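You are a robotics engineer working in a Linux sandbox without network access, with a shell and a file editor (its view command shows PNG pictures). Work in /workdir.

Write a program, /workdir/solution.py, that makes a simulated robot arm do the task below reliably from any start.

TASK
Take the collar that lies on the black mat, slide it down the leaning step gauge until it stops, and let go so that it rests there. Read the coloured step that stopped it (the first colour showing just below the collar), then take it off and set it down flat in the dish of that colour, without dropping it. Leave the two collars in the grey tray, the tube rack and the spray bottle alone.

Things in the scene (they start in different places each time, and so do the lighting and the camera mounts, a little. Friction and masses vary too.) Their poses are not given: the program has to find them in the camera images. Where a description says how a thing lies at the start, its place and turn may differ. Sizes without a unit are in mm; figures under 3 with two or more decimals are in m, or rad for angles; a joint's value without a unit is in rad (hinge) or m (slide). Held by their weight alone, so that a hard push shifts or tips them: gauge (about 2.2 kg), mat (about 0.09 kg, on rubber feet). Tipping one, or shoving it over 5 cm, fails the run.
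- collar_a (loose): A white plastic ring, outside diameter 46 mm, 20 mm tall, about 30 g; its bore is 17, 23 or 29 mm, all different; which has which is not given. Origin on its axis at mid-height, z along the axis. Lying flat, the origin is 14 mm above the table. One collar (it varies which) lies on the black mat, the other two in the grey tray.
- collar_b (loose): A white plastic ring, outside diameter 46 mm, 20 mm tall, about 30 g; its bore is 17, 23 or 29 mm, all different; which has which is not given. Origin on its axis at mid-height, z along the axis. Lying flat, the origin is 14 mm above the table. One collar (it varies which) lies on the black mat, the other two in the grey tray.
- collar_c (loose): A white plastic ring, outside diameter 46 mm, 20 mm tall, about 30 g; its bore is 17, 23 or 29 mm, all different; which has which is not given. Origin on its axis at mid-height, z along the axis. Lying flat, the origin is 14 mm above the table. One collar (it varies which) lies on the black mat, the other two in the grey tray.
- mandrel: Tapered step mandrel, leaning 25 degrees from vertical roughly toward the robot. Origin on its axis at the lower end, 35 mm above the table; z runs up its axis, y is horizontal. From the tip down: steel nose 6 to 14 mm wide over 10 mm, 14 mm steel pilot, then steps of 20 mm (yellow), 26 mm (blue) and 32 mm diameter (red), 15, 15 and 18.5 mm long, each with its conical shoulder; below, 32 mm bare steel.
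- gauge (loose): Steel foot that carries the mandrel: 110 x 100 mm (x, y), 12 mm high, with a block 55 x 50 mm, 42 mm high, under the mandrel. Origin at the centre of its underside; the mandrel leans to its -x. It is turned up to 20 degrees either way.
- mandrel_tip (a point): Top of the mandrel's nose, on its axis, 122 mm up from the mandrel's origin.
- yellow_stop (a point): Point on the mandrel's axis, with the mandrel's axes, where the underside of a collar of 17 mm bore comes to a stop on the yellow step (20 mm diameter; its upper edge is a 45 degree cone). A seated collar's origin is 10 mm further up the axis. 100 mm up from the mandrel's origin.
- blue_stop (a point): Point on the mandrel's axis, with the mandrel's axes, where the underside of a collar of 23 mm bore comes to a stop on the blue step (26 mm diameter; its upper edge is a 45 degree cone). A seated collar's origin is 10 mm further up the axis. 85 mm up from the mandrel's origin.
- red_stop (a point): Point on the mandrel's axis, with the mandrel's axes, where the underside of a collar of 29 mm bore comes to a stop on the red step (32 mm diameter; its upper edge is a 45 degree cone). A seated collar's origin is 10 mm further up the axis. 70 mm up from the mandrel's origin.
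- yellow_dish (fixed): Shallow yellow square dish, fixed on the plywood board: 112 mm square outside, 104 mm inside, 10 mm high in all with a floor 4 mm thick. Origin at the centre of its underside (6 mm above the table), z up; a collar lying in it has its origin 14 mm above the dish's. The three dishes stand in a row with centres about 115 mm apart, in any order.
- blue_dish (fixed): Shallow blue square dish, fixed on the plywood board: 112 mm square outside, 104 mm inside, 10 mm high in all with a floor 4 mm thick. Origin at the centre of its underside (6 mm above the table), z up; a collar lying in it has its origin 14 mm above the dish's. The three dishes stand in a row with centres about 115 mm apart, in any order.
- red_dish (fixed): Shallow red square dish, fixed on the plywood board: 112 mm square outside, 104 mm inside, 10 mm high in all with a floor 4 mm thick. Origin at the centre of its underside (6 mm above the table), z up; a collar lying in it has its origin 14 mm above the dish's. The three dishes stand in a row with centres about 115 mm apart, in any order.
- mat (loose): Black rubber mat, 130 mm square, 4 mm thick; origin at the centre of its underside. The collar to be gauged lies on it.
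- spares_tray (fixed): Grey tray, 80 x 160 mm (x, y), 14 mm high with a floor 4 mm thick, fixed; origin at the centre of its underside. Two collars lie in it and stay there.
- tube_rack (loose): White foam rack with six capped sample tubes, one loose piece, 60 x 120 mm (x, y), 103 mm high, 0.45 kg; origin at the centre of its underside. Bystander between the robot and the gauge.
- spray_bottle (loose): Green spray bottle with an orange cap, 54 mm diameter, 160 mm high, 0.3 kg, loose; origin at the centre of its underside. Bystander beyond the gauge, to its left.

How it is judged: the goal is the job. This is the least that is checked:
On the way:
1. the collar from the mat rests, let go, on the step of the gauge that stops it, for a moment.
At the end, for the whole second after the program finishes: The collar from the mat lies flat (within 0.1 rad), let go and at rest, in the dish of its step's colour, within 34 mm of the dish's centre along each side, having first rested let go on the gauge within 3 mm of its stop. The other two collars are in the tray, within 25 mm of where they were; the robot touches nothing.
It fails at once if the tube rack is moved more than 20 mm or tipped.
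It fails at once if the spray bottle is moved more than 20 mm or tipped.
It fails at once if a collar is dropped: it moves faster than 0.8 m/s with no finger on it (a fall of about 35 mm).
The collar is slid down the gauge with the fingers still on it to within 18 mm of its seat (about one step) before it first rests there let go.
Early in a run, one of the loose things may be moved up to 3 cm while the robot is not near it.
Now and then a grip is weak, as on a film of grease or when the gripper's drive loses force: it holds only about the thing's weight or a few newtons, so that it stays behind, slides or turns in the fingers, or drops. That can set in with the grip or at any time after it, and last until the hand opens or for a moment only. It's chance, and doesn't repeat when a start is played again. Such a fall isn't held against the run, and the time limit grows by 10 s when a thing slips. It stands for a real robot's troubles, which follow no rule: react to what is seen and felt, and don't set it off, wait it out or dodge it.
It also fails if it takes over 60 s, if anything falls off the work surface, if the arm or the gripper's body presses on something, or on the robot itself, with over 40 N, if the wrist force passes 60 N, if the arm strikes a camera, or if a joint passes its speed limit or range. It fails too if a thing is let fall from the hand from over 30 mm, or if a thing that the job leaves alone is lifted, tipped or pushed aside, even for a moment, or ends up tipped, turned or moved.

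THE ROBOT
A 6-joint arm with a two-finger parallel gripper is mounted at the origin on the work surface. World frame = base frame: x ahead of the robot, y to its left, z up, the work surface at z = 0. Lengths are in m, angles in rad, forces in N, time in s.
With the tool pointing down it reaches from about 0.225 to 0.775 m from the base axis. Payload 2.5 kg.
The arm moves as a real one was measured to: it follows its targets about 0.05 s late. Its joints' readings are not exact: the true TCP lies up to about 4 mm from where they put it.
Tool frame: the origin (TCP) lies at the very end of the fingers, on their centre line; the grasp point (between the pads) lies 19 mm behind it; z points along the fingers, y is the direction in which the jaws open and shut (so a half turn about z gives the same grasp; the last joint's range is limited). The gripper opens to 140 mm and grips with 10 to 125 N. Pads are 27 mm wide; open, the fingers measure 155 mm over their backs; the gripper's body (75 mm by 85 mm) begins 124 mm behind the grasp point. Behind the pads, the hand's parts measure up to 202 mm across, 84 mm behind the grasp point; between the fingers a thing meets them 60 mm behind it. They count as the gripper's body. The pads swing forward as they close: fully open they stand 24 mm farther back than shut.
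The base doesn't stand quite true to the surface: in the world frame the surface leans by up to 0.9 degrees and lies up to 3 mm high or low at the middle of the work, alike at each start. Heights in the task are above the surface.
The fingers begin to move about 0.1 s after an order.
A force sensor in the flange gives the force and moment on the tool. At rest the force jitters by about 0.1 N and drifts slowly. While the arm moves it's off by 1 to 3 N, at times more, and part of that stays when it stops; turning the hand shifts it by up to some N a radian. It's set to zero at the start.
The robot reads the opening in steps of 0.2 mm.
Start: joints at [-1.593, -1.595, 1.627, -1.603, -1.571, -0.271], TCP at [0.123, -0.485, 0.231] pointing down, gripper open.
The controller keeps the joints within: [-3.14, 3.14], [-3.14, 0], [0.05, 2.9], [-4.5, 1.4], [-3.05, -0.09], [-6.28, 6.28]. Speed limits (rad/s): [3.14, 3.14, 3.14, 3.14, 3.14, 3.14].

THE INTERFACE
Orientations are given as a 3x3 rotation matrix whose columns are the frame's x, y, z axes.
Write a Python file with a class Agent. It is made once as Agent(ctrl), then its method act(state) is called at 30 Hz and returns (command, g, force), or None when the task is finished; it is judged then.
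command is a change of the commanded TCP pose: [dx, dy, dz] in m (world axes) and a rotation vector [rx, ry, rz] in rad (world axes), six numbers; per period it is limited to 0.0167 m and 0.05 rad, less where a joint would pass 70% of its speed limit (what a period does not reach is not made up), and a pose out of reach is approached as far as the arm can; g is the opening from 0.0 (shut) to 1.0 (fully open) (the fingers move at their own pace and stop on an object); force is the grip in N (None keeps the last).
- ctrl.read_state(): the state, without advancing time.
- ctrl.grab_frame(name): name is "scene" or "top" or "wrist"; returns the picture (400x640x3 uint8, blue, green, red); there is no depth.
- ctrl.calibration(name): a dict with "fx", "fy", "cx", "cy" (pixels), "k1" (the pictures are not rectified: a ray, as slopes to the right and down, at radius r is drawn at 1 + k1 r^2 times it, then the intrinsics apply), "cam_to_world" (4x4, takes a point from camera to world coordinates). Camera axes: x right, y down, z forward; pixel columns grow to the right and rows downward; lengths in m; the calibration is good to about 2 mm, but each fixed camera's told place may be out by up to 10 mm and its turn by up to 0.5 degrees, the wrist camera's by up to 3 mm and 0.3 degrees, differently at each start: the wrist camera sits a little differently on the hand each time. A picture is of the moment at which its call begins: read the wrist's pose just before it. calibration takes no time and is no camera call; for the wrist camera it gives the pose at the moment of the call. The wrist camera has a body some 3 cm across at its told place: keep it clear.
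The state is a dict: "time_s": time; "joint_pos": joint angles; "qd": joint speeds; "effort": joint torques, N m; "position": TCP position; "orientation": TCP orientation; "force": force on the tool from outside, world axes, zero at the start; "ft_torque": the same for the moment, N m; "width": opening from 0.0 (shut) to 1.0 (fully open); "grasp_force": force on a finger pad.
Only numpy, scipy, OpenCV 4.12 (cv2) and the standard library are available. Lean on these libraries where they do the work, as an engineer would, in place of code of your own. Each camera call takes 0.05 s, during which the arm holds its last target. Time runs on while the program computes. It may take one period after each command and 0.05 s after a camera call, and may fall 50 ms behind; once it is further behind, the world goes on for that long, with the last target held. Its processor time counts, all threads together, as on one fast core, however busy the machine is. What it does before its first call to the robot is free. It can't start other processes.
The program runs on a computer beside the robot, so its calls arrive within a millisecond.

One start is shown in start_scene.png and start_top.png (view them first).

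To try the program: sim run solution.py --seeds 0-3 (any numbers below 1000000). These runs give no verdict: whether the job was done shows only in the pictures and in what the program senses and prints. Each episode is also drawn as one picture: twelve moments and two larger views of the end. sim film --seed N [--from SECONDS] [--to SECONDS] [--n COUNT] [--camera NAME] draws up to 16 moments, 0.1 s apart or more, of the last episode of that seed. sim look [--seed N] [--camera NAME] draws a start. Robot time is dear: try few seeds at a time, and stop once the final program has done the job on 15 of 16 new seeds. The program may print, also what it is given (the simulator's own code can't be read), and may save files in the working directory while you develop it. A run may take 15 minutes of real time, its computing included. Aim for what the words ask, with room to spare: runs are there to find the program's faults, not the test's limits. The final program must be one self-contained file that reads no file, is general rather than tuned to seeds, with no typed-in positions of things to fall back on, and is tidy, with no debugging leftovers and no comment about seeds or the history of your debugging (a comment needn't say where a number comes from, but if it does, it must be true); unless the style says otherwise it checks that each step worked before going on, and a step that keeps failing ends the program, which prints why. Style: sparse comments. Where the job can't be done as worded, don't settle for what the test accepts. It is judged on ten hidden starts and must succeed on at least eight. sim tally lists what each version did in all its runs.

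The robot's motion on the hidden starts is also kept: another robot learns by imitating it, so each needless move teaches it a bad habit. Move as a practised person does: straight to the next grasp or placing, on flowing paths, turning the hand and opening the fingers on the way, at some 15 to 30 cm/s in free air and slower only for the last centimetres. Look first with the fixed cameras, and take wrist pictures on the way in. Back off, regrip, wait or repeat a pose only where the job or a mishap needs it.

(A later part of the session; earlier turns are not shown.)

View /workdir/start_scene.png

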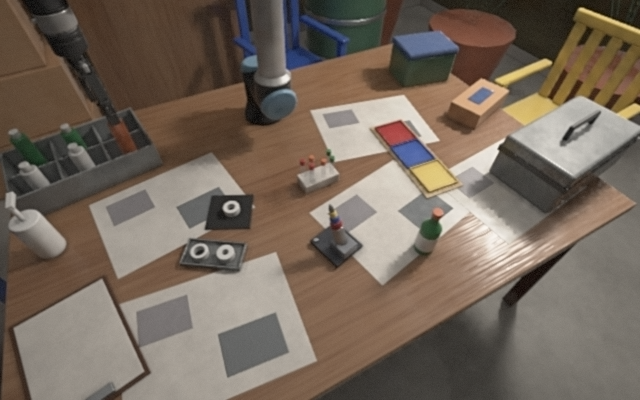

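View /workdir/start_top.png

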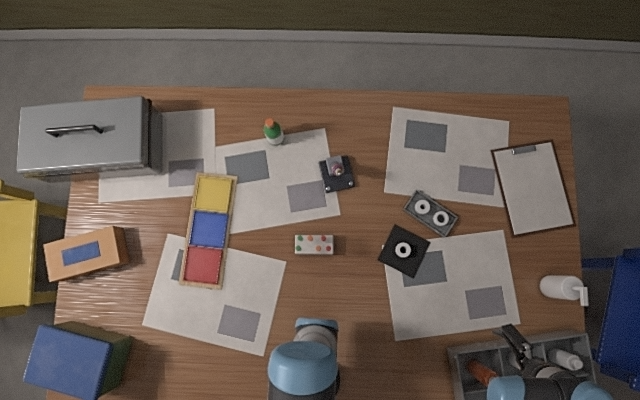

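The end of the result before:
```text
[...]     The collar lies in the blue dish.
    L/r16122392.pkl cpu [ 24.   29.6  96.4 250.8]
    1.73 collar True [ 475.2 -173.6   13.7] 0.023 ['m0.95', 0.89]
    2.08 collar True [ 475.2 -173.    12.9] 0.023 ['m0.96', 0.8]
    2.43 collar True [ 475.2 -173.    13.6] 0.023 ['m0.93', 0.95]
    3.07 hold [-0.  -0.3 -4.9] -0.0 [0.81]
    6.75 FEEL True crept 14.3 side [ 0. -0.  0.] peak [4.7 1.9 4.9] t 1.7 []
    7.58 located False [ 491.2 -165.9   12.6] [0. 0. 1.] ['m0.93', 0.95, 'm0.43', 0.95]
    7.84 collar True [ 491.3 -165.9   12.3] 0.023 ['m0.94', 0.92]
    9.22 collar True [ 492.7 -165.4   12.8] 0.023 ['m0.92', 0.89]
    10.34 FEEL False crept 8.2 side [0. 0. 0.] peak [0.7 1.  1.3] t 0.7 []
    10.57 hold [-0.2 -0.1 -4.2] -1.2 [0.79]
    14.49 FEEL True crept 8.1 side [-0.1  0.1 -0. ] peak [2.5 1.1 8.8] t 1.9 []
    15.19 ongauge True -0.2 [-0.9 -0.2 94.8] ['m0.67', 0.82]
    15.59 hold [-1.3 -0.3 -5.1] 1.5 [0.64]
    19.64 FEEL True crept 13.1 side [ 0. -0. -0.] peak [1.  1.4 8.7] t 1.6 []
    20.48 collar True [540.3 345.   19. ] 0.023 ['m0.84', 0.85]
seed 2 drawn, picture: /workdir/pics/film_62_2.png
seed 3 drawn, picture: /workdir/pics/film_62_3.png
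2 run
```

```bash
cd /workdir; sed -n '1,135p' solution.py; sed -n '/^def find_tall/,/^class Agent/p' solution.py; wc -l solution.py; awk 'length>120' solution.py
```

```bash
cd /workdir; sim run solution.py --seeds 1000-1007 | grep -v printed
```

```text
"""Gauge the collar from the mat on the leaning step mandrel and sort it into the dish of that colour."""
from collections import deque
from typing import NamedTuple

import cv2
import numpy as np
from scipy.interpolate import BPoly
from scipy.spatial.transform import Rotation

cv2.setNumThreads(1)

DT = 1 / 30
UP = np.array([0.0, 0.0, 1.0])
REACH = (0.225, 0.775)
MAX_OPENING = 0.140

COLLAR_R, COLLAR_H = 0.023, 0.020
MAT_H, DISH_FLOOR, DISH_RIM = 0.004, 0.010, 0.016
DISH_HALF = np.array([0.056, 0.056])
PLATE_HALF, PLATE_H = np.array([0.055, 0.050]), 0.012
LEAN = np.radians(25)
MANDREL_FOOT = np.array([0.020, 0.0, 0.035])
MANDREL_AXIS = np.array([-np.sin(LEAN), 0.0, np.cos(LEAN)])
TIP = 0.122

GRIP_FORCE = 30.0
OPENING, RELEASE_OPENING = 0.070, 0.062
CRUISE, THREADING, CREEP = 0.28, 0.05, 0.012
CLEAR_HEIGHT = 0.19
MAX_MISHAPS = 6


class Step(NamedTuple):
    bore: float
    radius: float
    stop: float
    lower_end: float


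STEPS = {"yellow": Step(0.017, 0.010, 0.100, 0.0865),
         "blue": Step(0.023, 0.013, 0.085, 0.0715),
         "red": Step(0.029, 0.016, 0.070, 0.053)}


class Failure(Exception):
    """The job cannot go on."""


class Mishap(Exception):
    """A step went wrong but can be tried again."""


# Geometry

def unit(v):
    return v / np.linalg.norm(v, axis=-1, keepdims=True)


def rot(v):
    return Rotation.from_rotvec(v).as_matrix()


def rotvec(m):
    return Rotation.from_matrix(m).as_rotvec()


def heading(R):
    return np.arctan2(R[1, 0], R[0, 0])


def bearing(point):
    return np.arctan2(point[1], point[0])


def tool_frame(yaw, lean=0.0):
    """Fingers down, camera towards `yaw`, the wrist leaning the other way."""
    return rot(UP * yaw) @ rot([0, -lean, 0]) @ np.diag([1.0, -1.0, -1.0])


def spread(*sigmas, frame=np.eye(3)):
    """Covariance of a pose from its shifts and turns along the axes of `frame`."""
    axes = np.kron(np.eye(2), frame)
    return axes @ np.diag(np.square(sigmas)) @ axes.T


class Pose(NamedTuple):
    p: np.ndarray
    R: np.ndarray

    def at(self, local):
        return self.p + local @ self.R.T

    def local(self, point):
        return (point - self.p) @ self.R

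    def times(self, other):
        return Pose(self.at(other.p), self.R @ other.R)

    def inverse(self):
        return Pose(-self.p @ self.R, self.R.T)

    def moved(self, change):
        return Pose(self.p + change[:3], rot(change[3:6]) @ self.R)

    def minus(self, other):
        return np.r_[self.p - other.p, rotvec(self.R @ other.R.T)]


def on_mandrel(gauge, s):
    """The frame s up the mandrel's axis, z along it."""
    return gauge.times(Pose(MANDREL_FOOT + s * MANDREL_AXIS, rot([0, -LEAN, 0])))


def grid(lo, hi, z, step):
    x, y = np.meshgrid(np.arange(lo[0], hi[0], step), np.arange(lo[1], hi[1], step), indexing="ij")
    return np.stack([x, y, np.full_like(x, z)], -1)


def workspace(z, step):
    points = grid((0.1, -0.65), (0.85, 0.65), z, step)
    radius = np.hypot(points[..., 0], points[..., 1])
    return points, (radius > REACH[0]) & (radius < REACH[1])


# Pictures

class View:
    """A picture with its camera model."""

    def __init__(self, cal, image):
        self.image = image.astype(np.float32)
        self.f = np.array([cal["fx"], cal["fy"]])
        self.c = np.array([cal["cx"], cal["cy"]])
        self.k1 = cal["k1"]
        pose = np.array(cal["cam_to_world"])
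def find_tall_things(top, dishes):
    """Points on the tube caps and the bottle."""
    points, _ = workspace(0.1, 0.006)
    flat = top.sample(points)
    points = points[(tint(flat, "green") > 0.1) | (tint(flat, "red") > 0.15)]
    on_table = top.eye + (points - top.eye) * top.eye[2] / (top.eye[2] - 0.1)
    return points[remoteness(on_table, [dish.p for dish in dishes]) > 0.085]


def match_collar(view, guesses, radius, avoid=None):
    """The best of the (pose, bore) guesses, each slid up to `radius` across the line of sight, and its score."""
    centre = guesses[0][0].p
    depth = (centre - view.eye) @ view.R[:, 2]
    reach, half = (int(view.f[0] * r / depth) + 1 for r in (radius, 0.05))
    middle = view.project(centre).round()
    span = np.arange(-reach - half, reach + half + 1)
    patch = cv2.GaussianBlur(view.pixels(middle + np.stack(np.meshgrid(span, span), -1)), (0, 0), 0.8)
    gx, gy = (cv2.Sobel(patch, -1, *order, scale=1 / 8) for order in ((1, 0), (0, 1)))
    # Doubling the angle makes an edge's direction independent of which side is brighter.
    field = np.stack([(gx * gx - gy * gy).sum(-1), 2 * (gx * gy).sum(-1)], -1)
    field = cv2.GaussianBlur(field / ((gx * gx + gy * gy).sum(-1, keepdims=True) + 40), (0, 0), 0.8)
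    du, dv = np.meshgrid(span[half:-half], span[half:-half])
    best = (-np.inf, None, None)
    for pose, bore in guesses:
        _, uv, normal = trace(view, collar_edges(bore)(pose.local(view.eye)), pose)
        kernel = np.zeros((2 * half + 1, 2 * half + 1, 2), np.float32)
        u, v = np.clip((uv - middle).round().astype(int) + half, 0, 2 * half).T
        np.add.at(kernel, (v, u), np.c_[normal[:, 0] ** 2 - normal[:, 1] ** 2, 2 * normal.prod(1)] / len(u))
        score = cv2.matchTemplate(field, kernel, cv2.TM_CCORR)
        rays = pose.p - view.eye + np.stack([du, dv], -1) / view.f * depth @ view.R[:, :2].T
        places = view.eye + rays * (pose.p - view.eye)[2] / rays[..., 2:]
        if avoid is not None:
            score[remoteness(places, avoid) < 0.035] = -1
        ij = peak(score)
        if score[ij] > best[0]:
            best = (score[ij], Pose(places[ij], pose.R), bore)
    return best


def looks_white(view, pose):
    body = np.median(view.sample(pose.at(0.019 * RADIAL + np.copysign(0.007, pose.local(view.eye)[2]) * UP)), 0)
    return body.min() > max(70, 0.72 * body.max())


def search_for_collar(view, near, radius, bore, avoid, on_side=False):
    """A fallen collar lying flat or, if allowed, on its side; or None."""
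    lies = [(0.012, [np.eye(3)], 1.2)]
    if on_side:
        turns = [rot(UP * yaw) @ rot([0, np.pi / 2, 0]) for yaw in np.arange(18) * np.pi / 18]
        lies.append((0.024, turns, 0.9))
    offsets = np.arange(-radius, radius + 0.001, 0.06)
    places = [near * (1, 1, 0) + (x, y, 0) for x in offsets for y in offsets]
    for height, turns, enough in lies:
        found = []
        for place in filter(view.shows, places):
            score, pose, _ = match_collar(view, [(Pose(place + UP * height, R), bore) for R in turns], 0.035, avoid)
            if score > 0.25 and looks_white(view, pose):
                fit = fit_edges(view, collar_edges(bore), pose, spread(0.01, 0.01, 0.005, 0.1, 0.1, 0.1))
                found.append((score + fit.support, fit.pose))
        score, pose = max(found, key=lambda f: f[0], default=(0, None))
        if score > enough:
            return pose
    return None


def find_newcomers(top, earlier):
    """Places, best first, of pale things of a collar's size that none of the earlier pictures shows."""
    step = 0.003
    points, _ = workspace(0.02, step)
    now = top.sample(points)
    changes = []
    for view in earlier:
        ratio = np.log((now + 15) / (view.sample(points) + 15))
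        ratio = cv2.GaussianBlur(ratio, (0, 0), 1) - cv2.blur(ratio, (41, 41))
        changes.append(np.minimum(np.abs(ratio).max(-1), 0.25))
    change = np.min(changes, 0)
    inside, around = (cv2.filter2D(change, -1, annulus(r0, r1, step)) for r0, r1 in ((0, 0.023), (0.04, 0.055)))
    pale = cv2.dilate(cv2.blur(now.min(-1), (3, 3)), np.ones((7, 7), np.uint8)) > 120
    score = (inside - around) * pale
    return [points[ij] for ij in peaks(score, 0.025, 41)[:3]]


def read_step(scene, gauge):
    """The first colour below the collar, read up the mandrel from the red step's lower edge; or None."""
    frame = on_mandrel(gauge, 0)
    facing = unit(frame.local(scene.eye) * (1, 1, 0))
    up, across = np.mgrid[10:135, -55:55][..., None] / 1000
    strip = scene.sample(frame.at(0.015 * facing + up * UP + across * np.cross(UP, facing)))
    red_edge = np.zeros((20, 56), np.float32)
    red_edge[10:, 16:40], red_edge[:10, 16:40] = 1 / 240, -1 / 240
    red_edge[10:, :8] = red_edge[10:, 48:] = -1 / 320
    match = cv2.matchTemplate(np.maximum(tint(strip, "red"), 0), red_edge, cv2.TM_CCORR)[:80]
    if match.max() < 0.05:
        return None
    i, j = np.add(peak(match), (10, 28))
    red, low_blue, high_blue = (strip[i + mm - 2:i + mm + 3, j - 6:j + 7].mean((0, 1)) for mm in (7, 21, 28))
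    collar_from = 1.5 * red[1]
    if low_blue[1] > collar_from:
        return "red"
    # Yellow is only a shadowed sliver under the collar; it shows when the whole blue step does.
    return "blue" if high_blue[1] > collar_from else "yellow"


# Motion

def plan_path(start, goal, leave, arrive, end_speed):
    """Poses, one a period, on a straight lead-out, a curve and a straight lead-in; and the distance left at each."""
    a, b = start.p + leave, goal.p + arrive
    across = np.linalg.norm((b - a)[:2])

    def handle(end, lead):
        rise = np.clip((CLEAR_HEIGHT - end[2]) * min(across / 0.1, 1), min(0.3 * across, 0.04), 0.2)
        return end + (unit(lead) if lead.any() else UP) * rise

    first = handle(a, leave) if leave.any() or a[2] < CLEAR_HEIGHT else a + (b - a) * (0.4, 0.4, 0)
    u = np.linspace(0, 1, 200)
    curve = BPoly(np.array([a, first, handle(b, arrive), b])[:, None], [0, 1])(u)
    points = np.vstack([np.linspace(start.p, a, 30), curve, np.linspace(b, goal.p, 30)])
    s = np.r_[0, np.cumsum(np.linalg.norm(np.diff(points, axis=0), axis=1))]
    turn = goal.minus(start)[3:]
    turn_from, turn_over = s[29], max(s[229] - s[29], 1e-3)

    even = np.linspace(0, max(s[-1], 1e-3), 200)
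    ds = even[1]
    path = np.stack([np.interp(even, s, x) for x in points.T], 1)
    phase = np.clip((even - turn_from) / turn_over, 0, 1)
    turned = phase * phase * (3 - 2 * phase)
    bend = np.linalg.norm(np.gradient(np.gradient(path, ds, axis=0), ds, axis=0), axis=1)
    speed = np.minimum(CRUISE, np.sqrt(1.3 / (bend + 1e-6)))
    speed = np.minimum(speed, 1.1 / (np.linalg.norm(turn) * np.gradient(turned, ds) + 1e-6))
    speed[0], speed[-1] = 0, end_speed
    ahead = even - even[:, None]
    speed = np.sqrt((speed ** 2 + 2 * np.where(ahead > 0, 0.45, 0.7) * np.abs(ahead)).min(1))
    times = np.r_[0, np.cumsum(2 * ds / (speed[1:] + speed[:-1]))]
    ticks = np.linspace(0, times[-1], int(times[-1] / DT) + 2)
    done = np.interp(ticks, times, even)
    offsets = np.c_[path - start.p, turned[:, None] * turn]
    return np.stack([np.interp(done, even, x) for x in offsets.T], 1), even[-1] - done


class Agent:
1042 solution.py
```

```text
seed 1000: ran (13.28 s)
  peaks (forces smoothed over 0.04 s; joint_speed as a share of its limit): {'wrist_N': 8.67, 'joint_speed': 0.21}
    The step showing below the collar is blue.
    The collar lies in the blue dish.
seed 1001: ran (13.35 s)
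  peaks (forces smoothed over 0.04 s; joint_speed as a share of its limit): {'wrist_N': 11.3, 'joint_speed': 0.23}
    The step showing below the collar is red.
    The collar lies in the red dish.
seed 1002: ran (12.92 s)
  peaks (forces smoothed over 0.04 s; joint_speed as a share of its limit): {'wrist_N': 6.56, 'joint_speed': 0.26}
    The step showing below the collar is blue.
    The collar lies in the blue dish.
seed 1003: ran (14.12 s)
  peaks (forces smoothed over 0.04 s; joint_speed as a share of its limit): {'wrist_N': 8.97, 'joint_speed': 0.2}
    The step showing below the collar is red.
    The collar lies in the red dish.
seed 1004: ran (13.35 s)
  peaks (forces smoothed over 0.04 s; joint_speed as a share of its limit): {'wrist_N': 11.23, 'joint_speed': 0.21}
    The step showing below the collar is blue.
    The collar lies in the blue dish.
seed 1005: ran (12.08 s)
  peaks (forces smoothed over 0.04 s; joint_speed as a share of its limit): {'wrist_N': 7.97, 'joint_speed': 0.28}
    The step showing below the collar is yellow.
    The collar lies in the yellow dish.
seed 1006: ran (13.35 s)
  peaks (forces smoothed over 0.04 s; joint_speed as a share of its limit): {'wrist_N': 8.4, 'joint_speed': 0.31}
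    The step showing below the collar is red.
    The collar lies in the red dish.
seed 1007: ran (13.27 s)
  peaks (forces smoothed over 0.04 s; joint_speed as a share of its limit): {'wrist_N': 6.37, 'joint_speed': 0.25}
    The step's colour is unclear; the collar rests at the height of the blue step.
    The collar lies in the blue dish.
seed 1000 drawn, picture: /workdir/pics/film_70_1000.png
seed 1001 drawn, picture: /workdir/pics/film_70_1001.png
seed 1002 drawn, picture: /workdir/pics/film_70_1002.png
seed 1003 drawn, picture: /workdir/pics/film_70_1003.png
seed 1004 drawn, picture: /workdir/pics/film_70_1004.png
seed 1005 drawn, picture: /workdir/pics/film_70_1005.png
seed 1006 drawn, picture: /workdir/pics/film_70_1006.png
seed 1007 drawn, picture: /workdir/pics/film_70_1007.png
8 run
```

```bash
cd /workdir; grep -nE "^\s*(def|class) " solution.py | awk '{print $1,$2,$3}' | cut -d'(' -f1 | tr '\n' ';'; echo; python3 - <<'E'
import ast,re
s=open('solution.py').read();t=ast.parse(s)
for n in ast.walk(t):
    if isinstance(n,ast.FunctionDef) and len(re.findall(r'\b'+n.name+r'\b',s))<2: print('unused',n.name)
for n in re.findall(r'^([A-Z_, ]+) =',s,re.M):
    for k in n.split(', '):
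        if len(re.findall(r'\b'+k+r'\b',s))<2: print('unused',k)
E
```

```bash
cd /workdir; sim run solution.py --seeds 1008-1015 | grep -vE "printed|drawn"; python3 - <<'E'
import cv2,glob,numpy as np
o=[]
for s in range(1000,1016):
    im=cv2.imread(glob.glob(f'pics/film_*_{s}.png')[-1]);x=np.hstack([im[775:1025,190:440],cv2.resize(im[770:1020,720:1070],(350,250))]);cv2.putText(x,str(s),(5,20),0,.7,(0,255,0),2);o.append(x)
cv2.imwrite('o.png',np.vstack([np.hstack(o[i:i+4]) for i in range(0,16,4)]))
E
```

View /workdir/o.png

```text
33:class Step;45:class Failure;49:class Mishap;55:def unit;59:def rot;63:def rotvec;67:def heading;71:def bearing;75:def tool_frame;80:def spread;86:class Pose;90: def at;93: def local;96: def times;99: def inverse;102: def moved;105: def minus;109:def on_mandrel;114:def grid;119:def workspace;127:class View: ;130: def __init__;138: def project;143: def pixels;148: def sample;151: def shows;156:def tint;170:def brightness;174:def peak;178:def peaks;183:def annulus;190:def remoteness;196:def any_contrast;200:def darker_inside;204:def colour_change;205: def contrast;216:def box_edges;217: def edges;228:def mandrel_edges;229: def outline;239:def collar_edges;240: def edges;261:def trace;270:class Fit;275:def fit_edges;307:def find_dishes;325:def find_collars;338:def find_steps;340: def showing;354:def find_gauge;376:def find_tall_things;385:def match_collar;415:def looks_white;420:def search_for_collar;441:def find_newcomers;458:def read_step;481:def plan_path;486: def handle;516:class Agent: ;517: def __init__;533: def act;549: def job;562: def work;578: def tool;581: def width;584: def look;588: def survey;598: def see_collar;610: def lookalikes;613: def above_surface;619: def see_gauge;637: def see_dish;644: def finger_row;648: def see_held;668: def see_on_gauge;680: def seat;683: def height_on_gauge;686: def held_pitch;691: def askew;696: def weak;699: def flat;702: def delivered;710: def wait;714: def check_grip;720: def check_way;727: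 def travel;750: def step_aside;754: def brake;761: def feel;792: def close;802: def release;811: def roomy_yaw;818: def cost;826: def hand_for;832: def over_mandrel;836: def way_out;843: def way_back;856: def pick;870: def approach;878: def goal;883: def watch;893: def set_level;899: def take_hold;908: def slide_on;911: def goal;915: def watch;933: def let_rest;952: def regrip;962: def set_down;969: def deliver;973: def goal;976: def watch;985: def lay_on_mat;1002: def recover;1018: def locate;
unused act
unused         J
unused         R
unused         R
```

```text
seed 1008: ran (12.95 s)
  peaks (forces smoothed over 0.04 s; joint_speed as a share of its limit): {'wrist_N': 9.1, 'joint_speed': 0.24}
    The step showing below the collar is yellow.
    The collar lies in the yellow dish.
seed 1009: ran (13.02 s)
  peaks (forces smoothed over 0.04 s; joint_speed as a share of its limit): {'wrist_N': 10.08, 'joint_speed': 0.26}
    The step showing below the collar is blue.
    The collar lies in the blue dish.
seed 1010: ran (13.52 s)
  peaks (forces smoothed over 0.04 s; joint_speed as a share of its limit): {'wrist_N': 7.94, 'joint_speed': 0.23}
    The step showing below the collar is red.
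    The collar lies in the red dish.
seed 1011: ran (12.58 s)
  peaks (forces smoothed over 0.04 s; joint_speed as a share of its limit): {'wrist_N': 7.75, 'joint_speed': 0.29}
    The step showing below the collar is yellow.
    The collar lies in the yellow dish.
seed 1012: ran (13.65 s)
  peaks (forces smoothed over 0.04 s; joint_speed as a share of its limit): {'wrist_N': 8.61, 'joint_speed': 0.2}
    The step showing below the collar is red.
    The collar lies in the red dish.
seed 1013: ran (13.72 s)
  peaks (forces smoothed over 0.04 s; joint_speed as a share of its limit): {'wrist_N': 7.17, 'joint_speed': 0.3}
    The step showing below the collar is red.
    The collar lies in the red dish.
seed 1014: ran (12.58 s)
  peaks (forces smoothed over 0.04 s; joint_speed as a share of its limit): {'wrist_N': 7.51, 'joint_speed': 0.26}
    The step showing below the collar is yellow.
    The collar lies in the yellow dish.
seed 1015: ran (13.72 s)
  peaks (forces smoothed over 0.04 s; joint_speed as a share of its limit): {'wrist_N': 6.02, 'joint_speed': 0.27}
    The step showing below the collar is red.
    The collar lies in the red dish.
8 run
```

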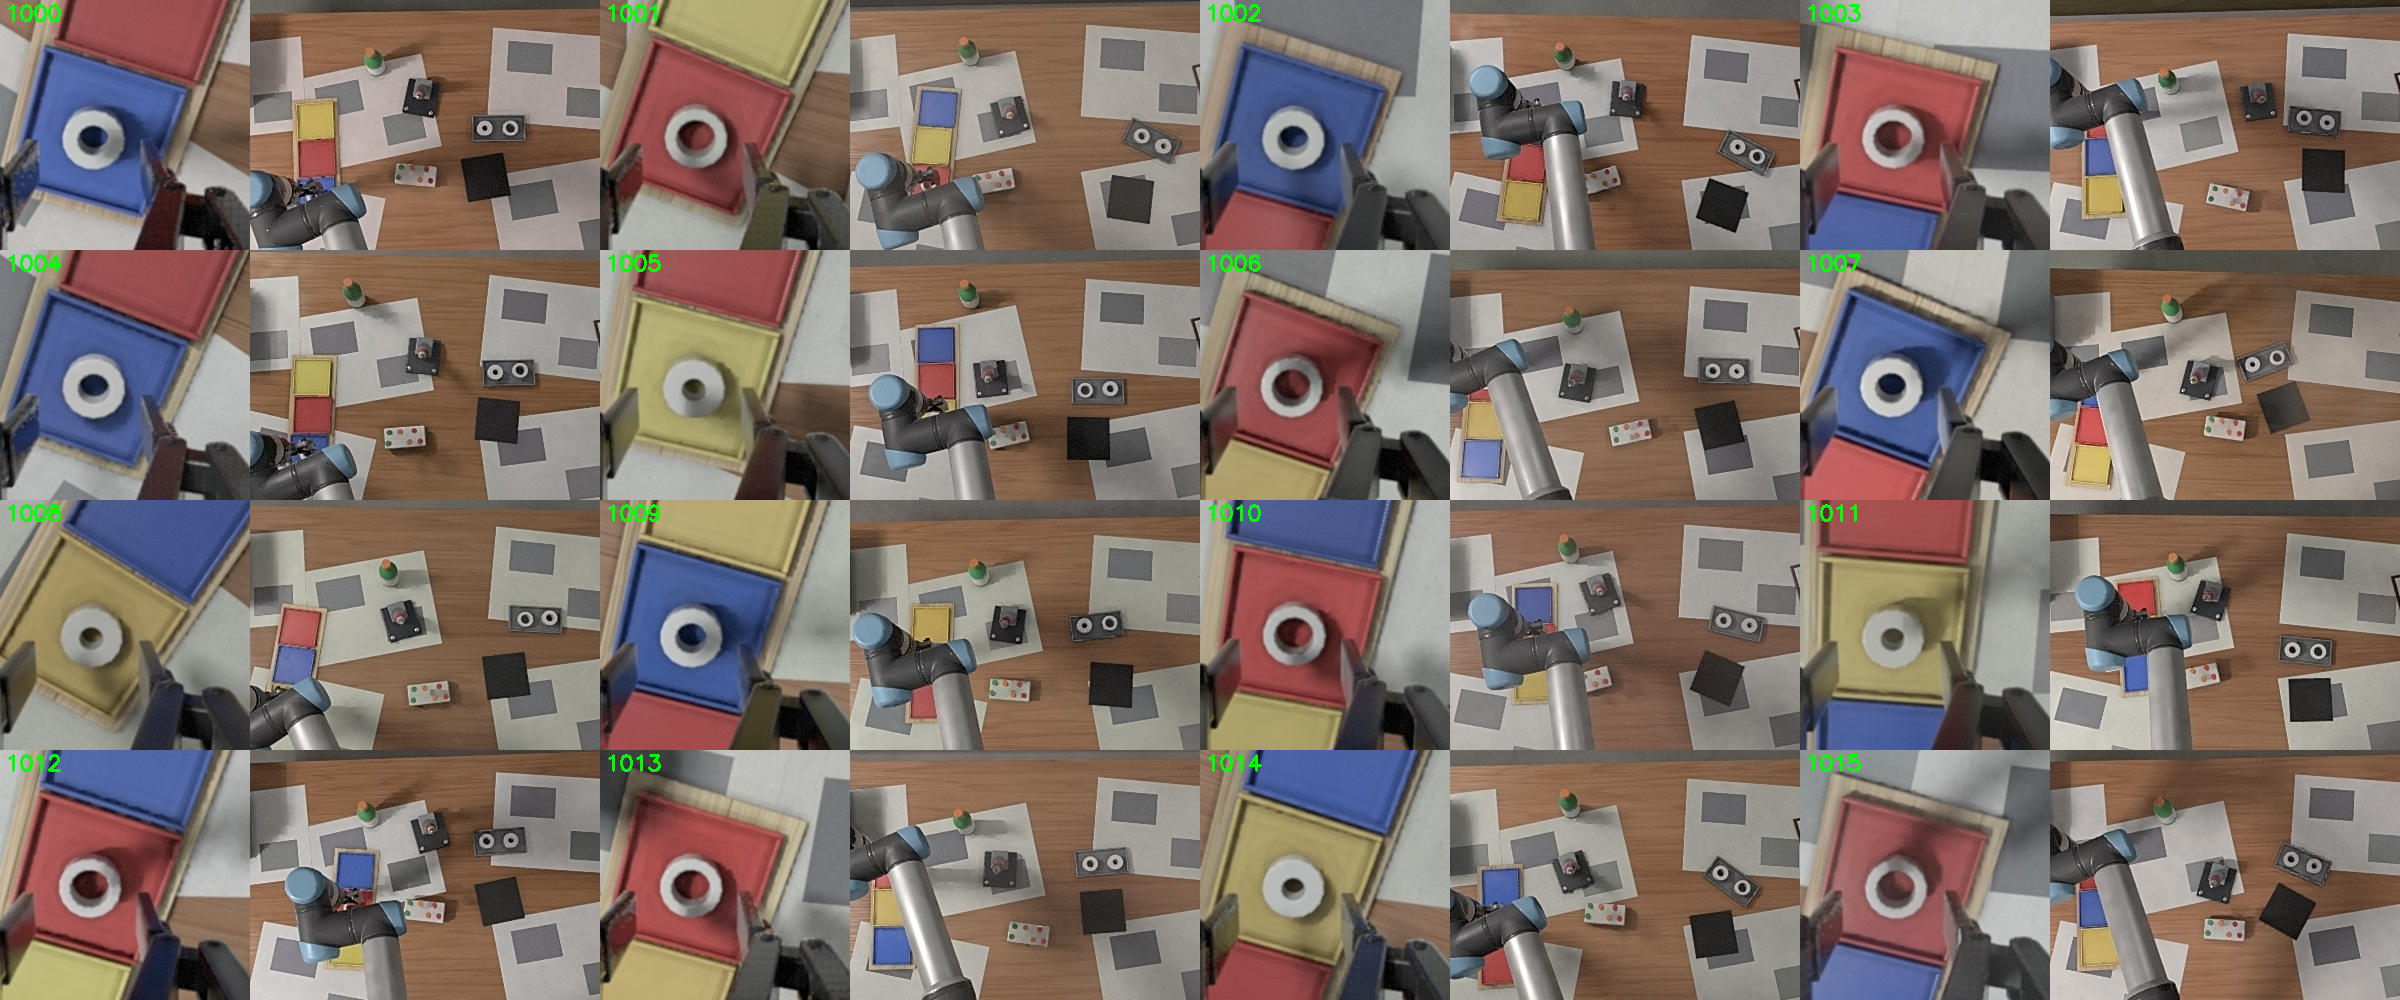

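```bash
cd /workdir; sim film --seed 1007 --from 6.2 --to 8.6 --n 12 --camera wrist; sim tally | tail -50; cp $(ls -t pics/part_*1007.png | head -1) w.png
```

View /workdir/w.png

```text
picture: /workdir/pics/part_2_1007.png
versions 1-11: 39 runs
version 12, inject_26.py: 1 runs, on seeds 26; peak wrist force 8 N, highest fall 120 mm, largest shift of a thing to be left alone 0 mm
version 13, inject_22.py: 1 runs, on seeds 22; peak wrist force 9 N, highest fall 149 mm, largest shift of a thing to be left alone 0 mm
version 14, inject_23.py: 1 runs, on seeds 23; peak wrist force 6 N, highest fall 117 mm, largest shift of a thing to be left alone 0 mm
version 15, inject_side.py: 1 runs, on seeds 0; peak wrist force 8 N, highest fall 0 mm, largest shift of a thing to be left alone 0 mm
version 16, inject_27.py: 1 runs, on seeds 27; peak wrist force 9 N, highest fall 1 mm, largest shift of a thing to be left alone 0 mm
version 17, inject_28.py: 1 runs, on seeds 28; peak wrist force 8 N, highest fall 1 mm, largest shift of a thing to be left alone 0 mm
version 18, inject_22.py: 1 runs, on seeds 22; peak wrist force 7 N, highest fall 143 mm, largest shift of a thing to be left alone 0 mm
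version 19, dev.py: 11 runs, on seeds 17,30-39; peak wrist force 12 N, highest fall 0 mm, largest shift of a thing to be left alone 0 mm
version 20, inject_weak.py: 2 runs, on seeds 40-41; peak wrist force 10 N, highest fall 0 mm, largest shift of a thing to be left alone 0 mm
version 21, inject_weak.py: 1 runs, on seeds 41; peak wrist force 16 N, highest fall 0 mm, largest shift of a thing to be left alone 0 mm
version 22, inject_lay.py: 2 runs, on seeds 2-3; peak wrist force 7 N, highest fall 3 mm, largest shift of a thing to be left alone 0 mm
version 23, solution.py as it stands: 16 runs, on seeds 1000-1015; peak wrist force 11 N, highest fall 0 mm, largest shift of a thing to be left alone 0 mm
```

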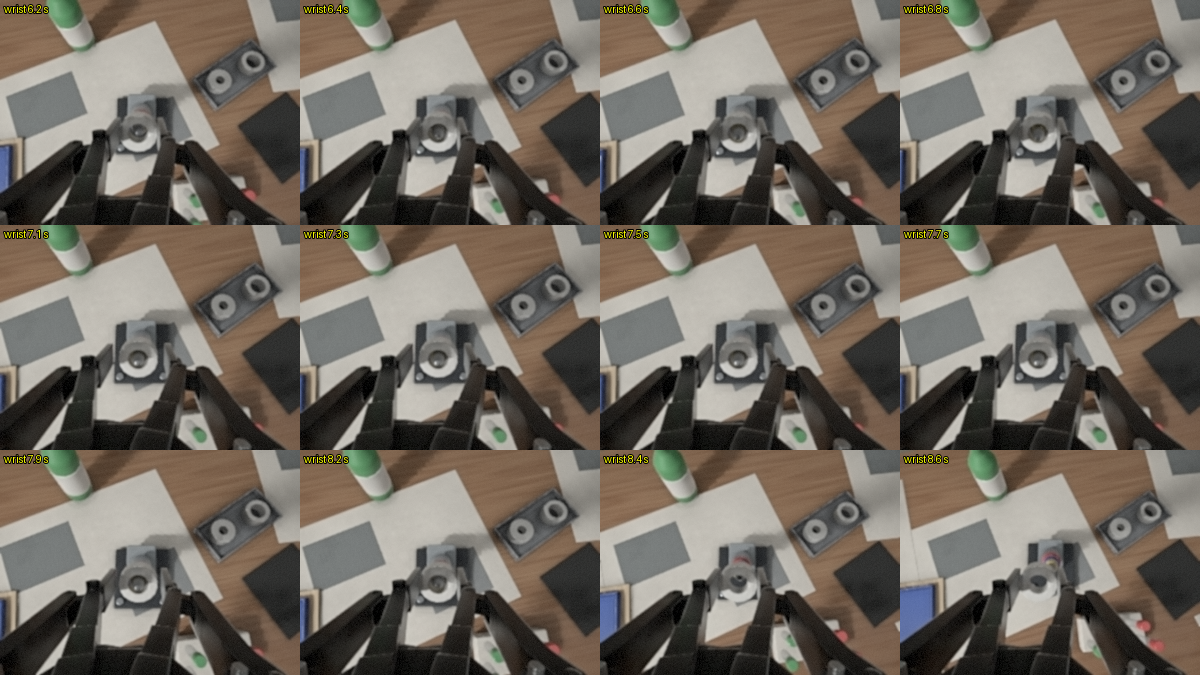

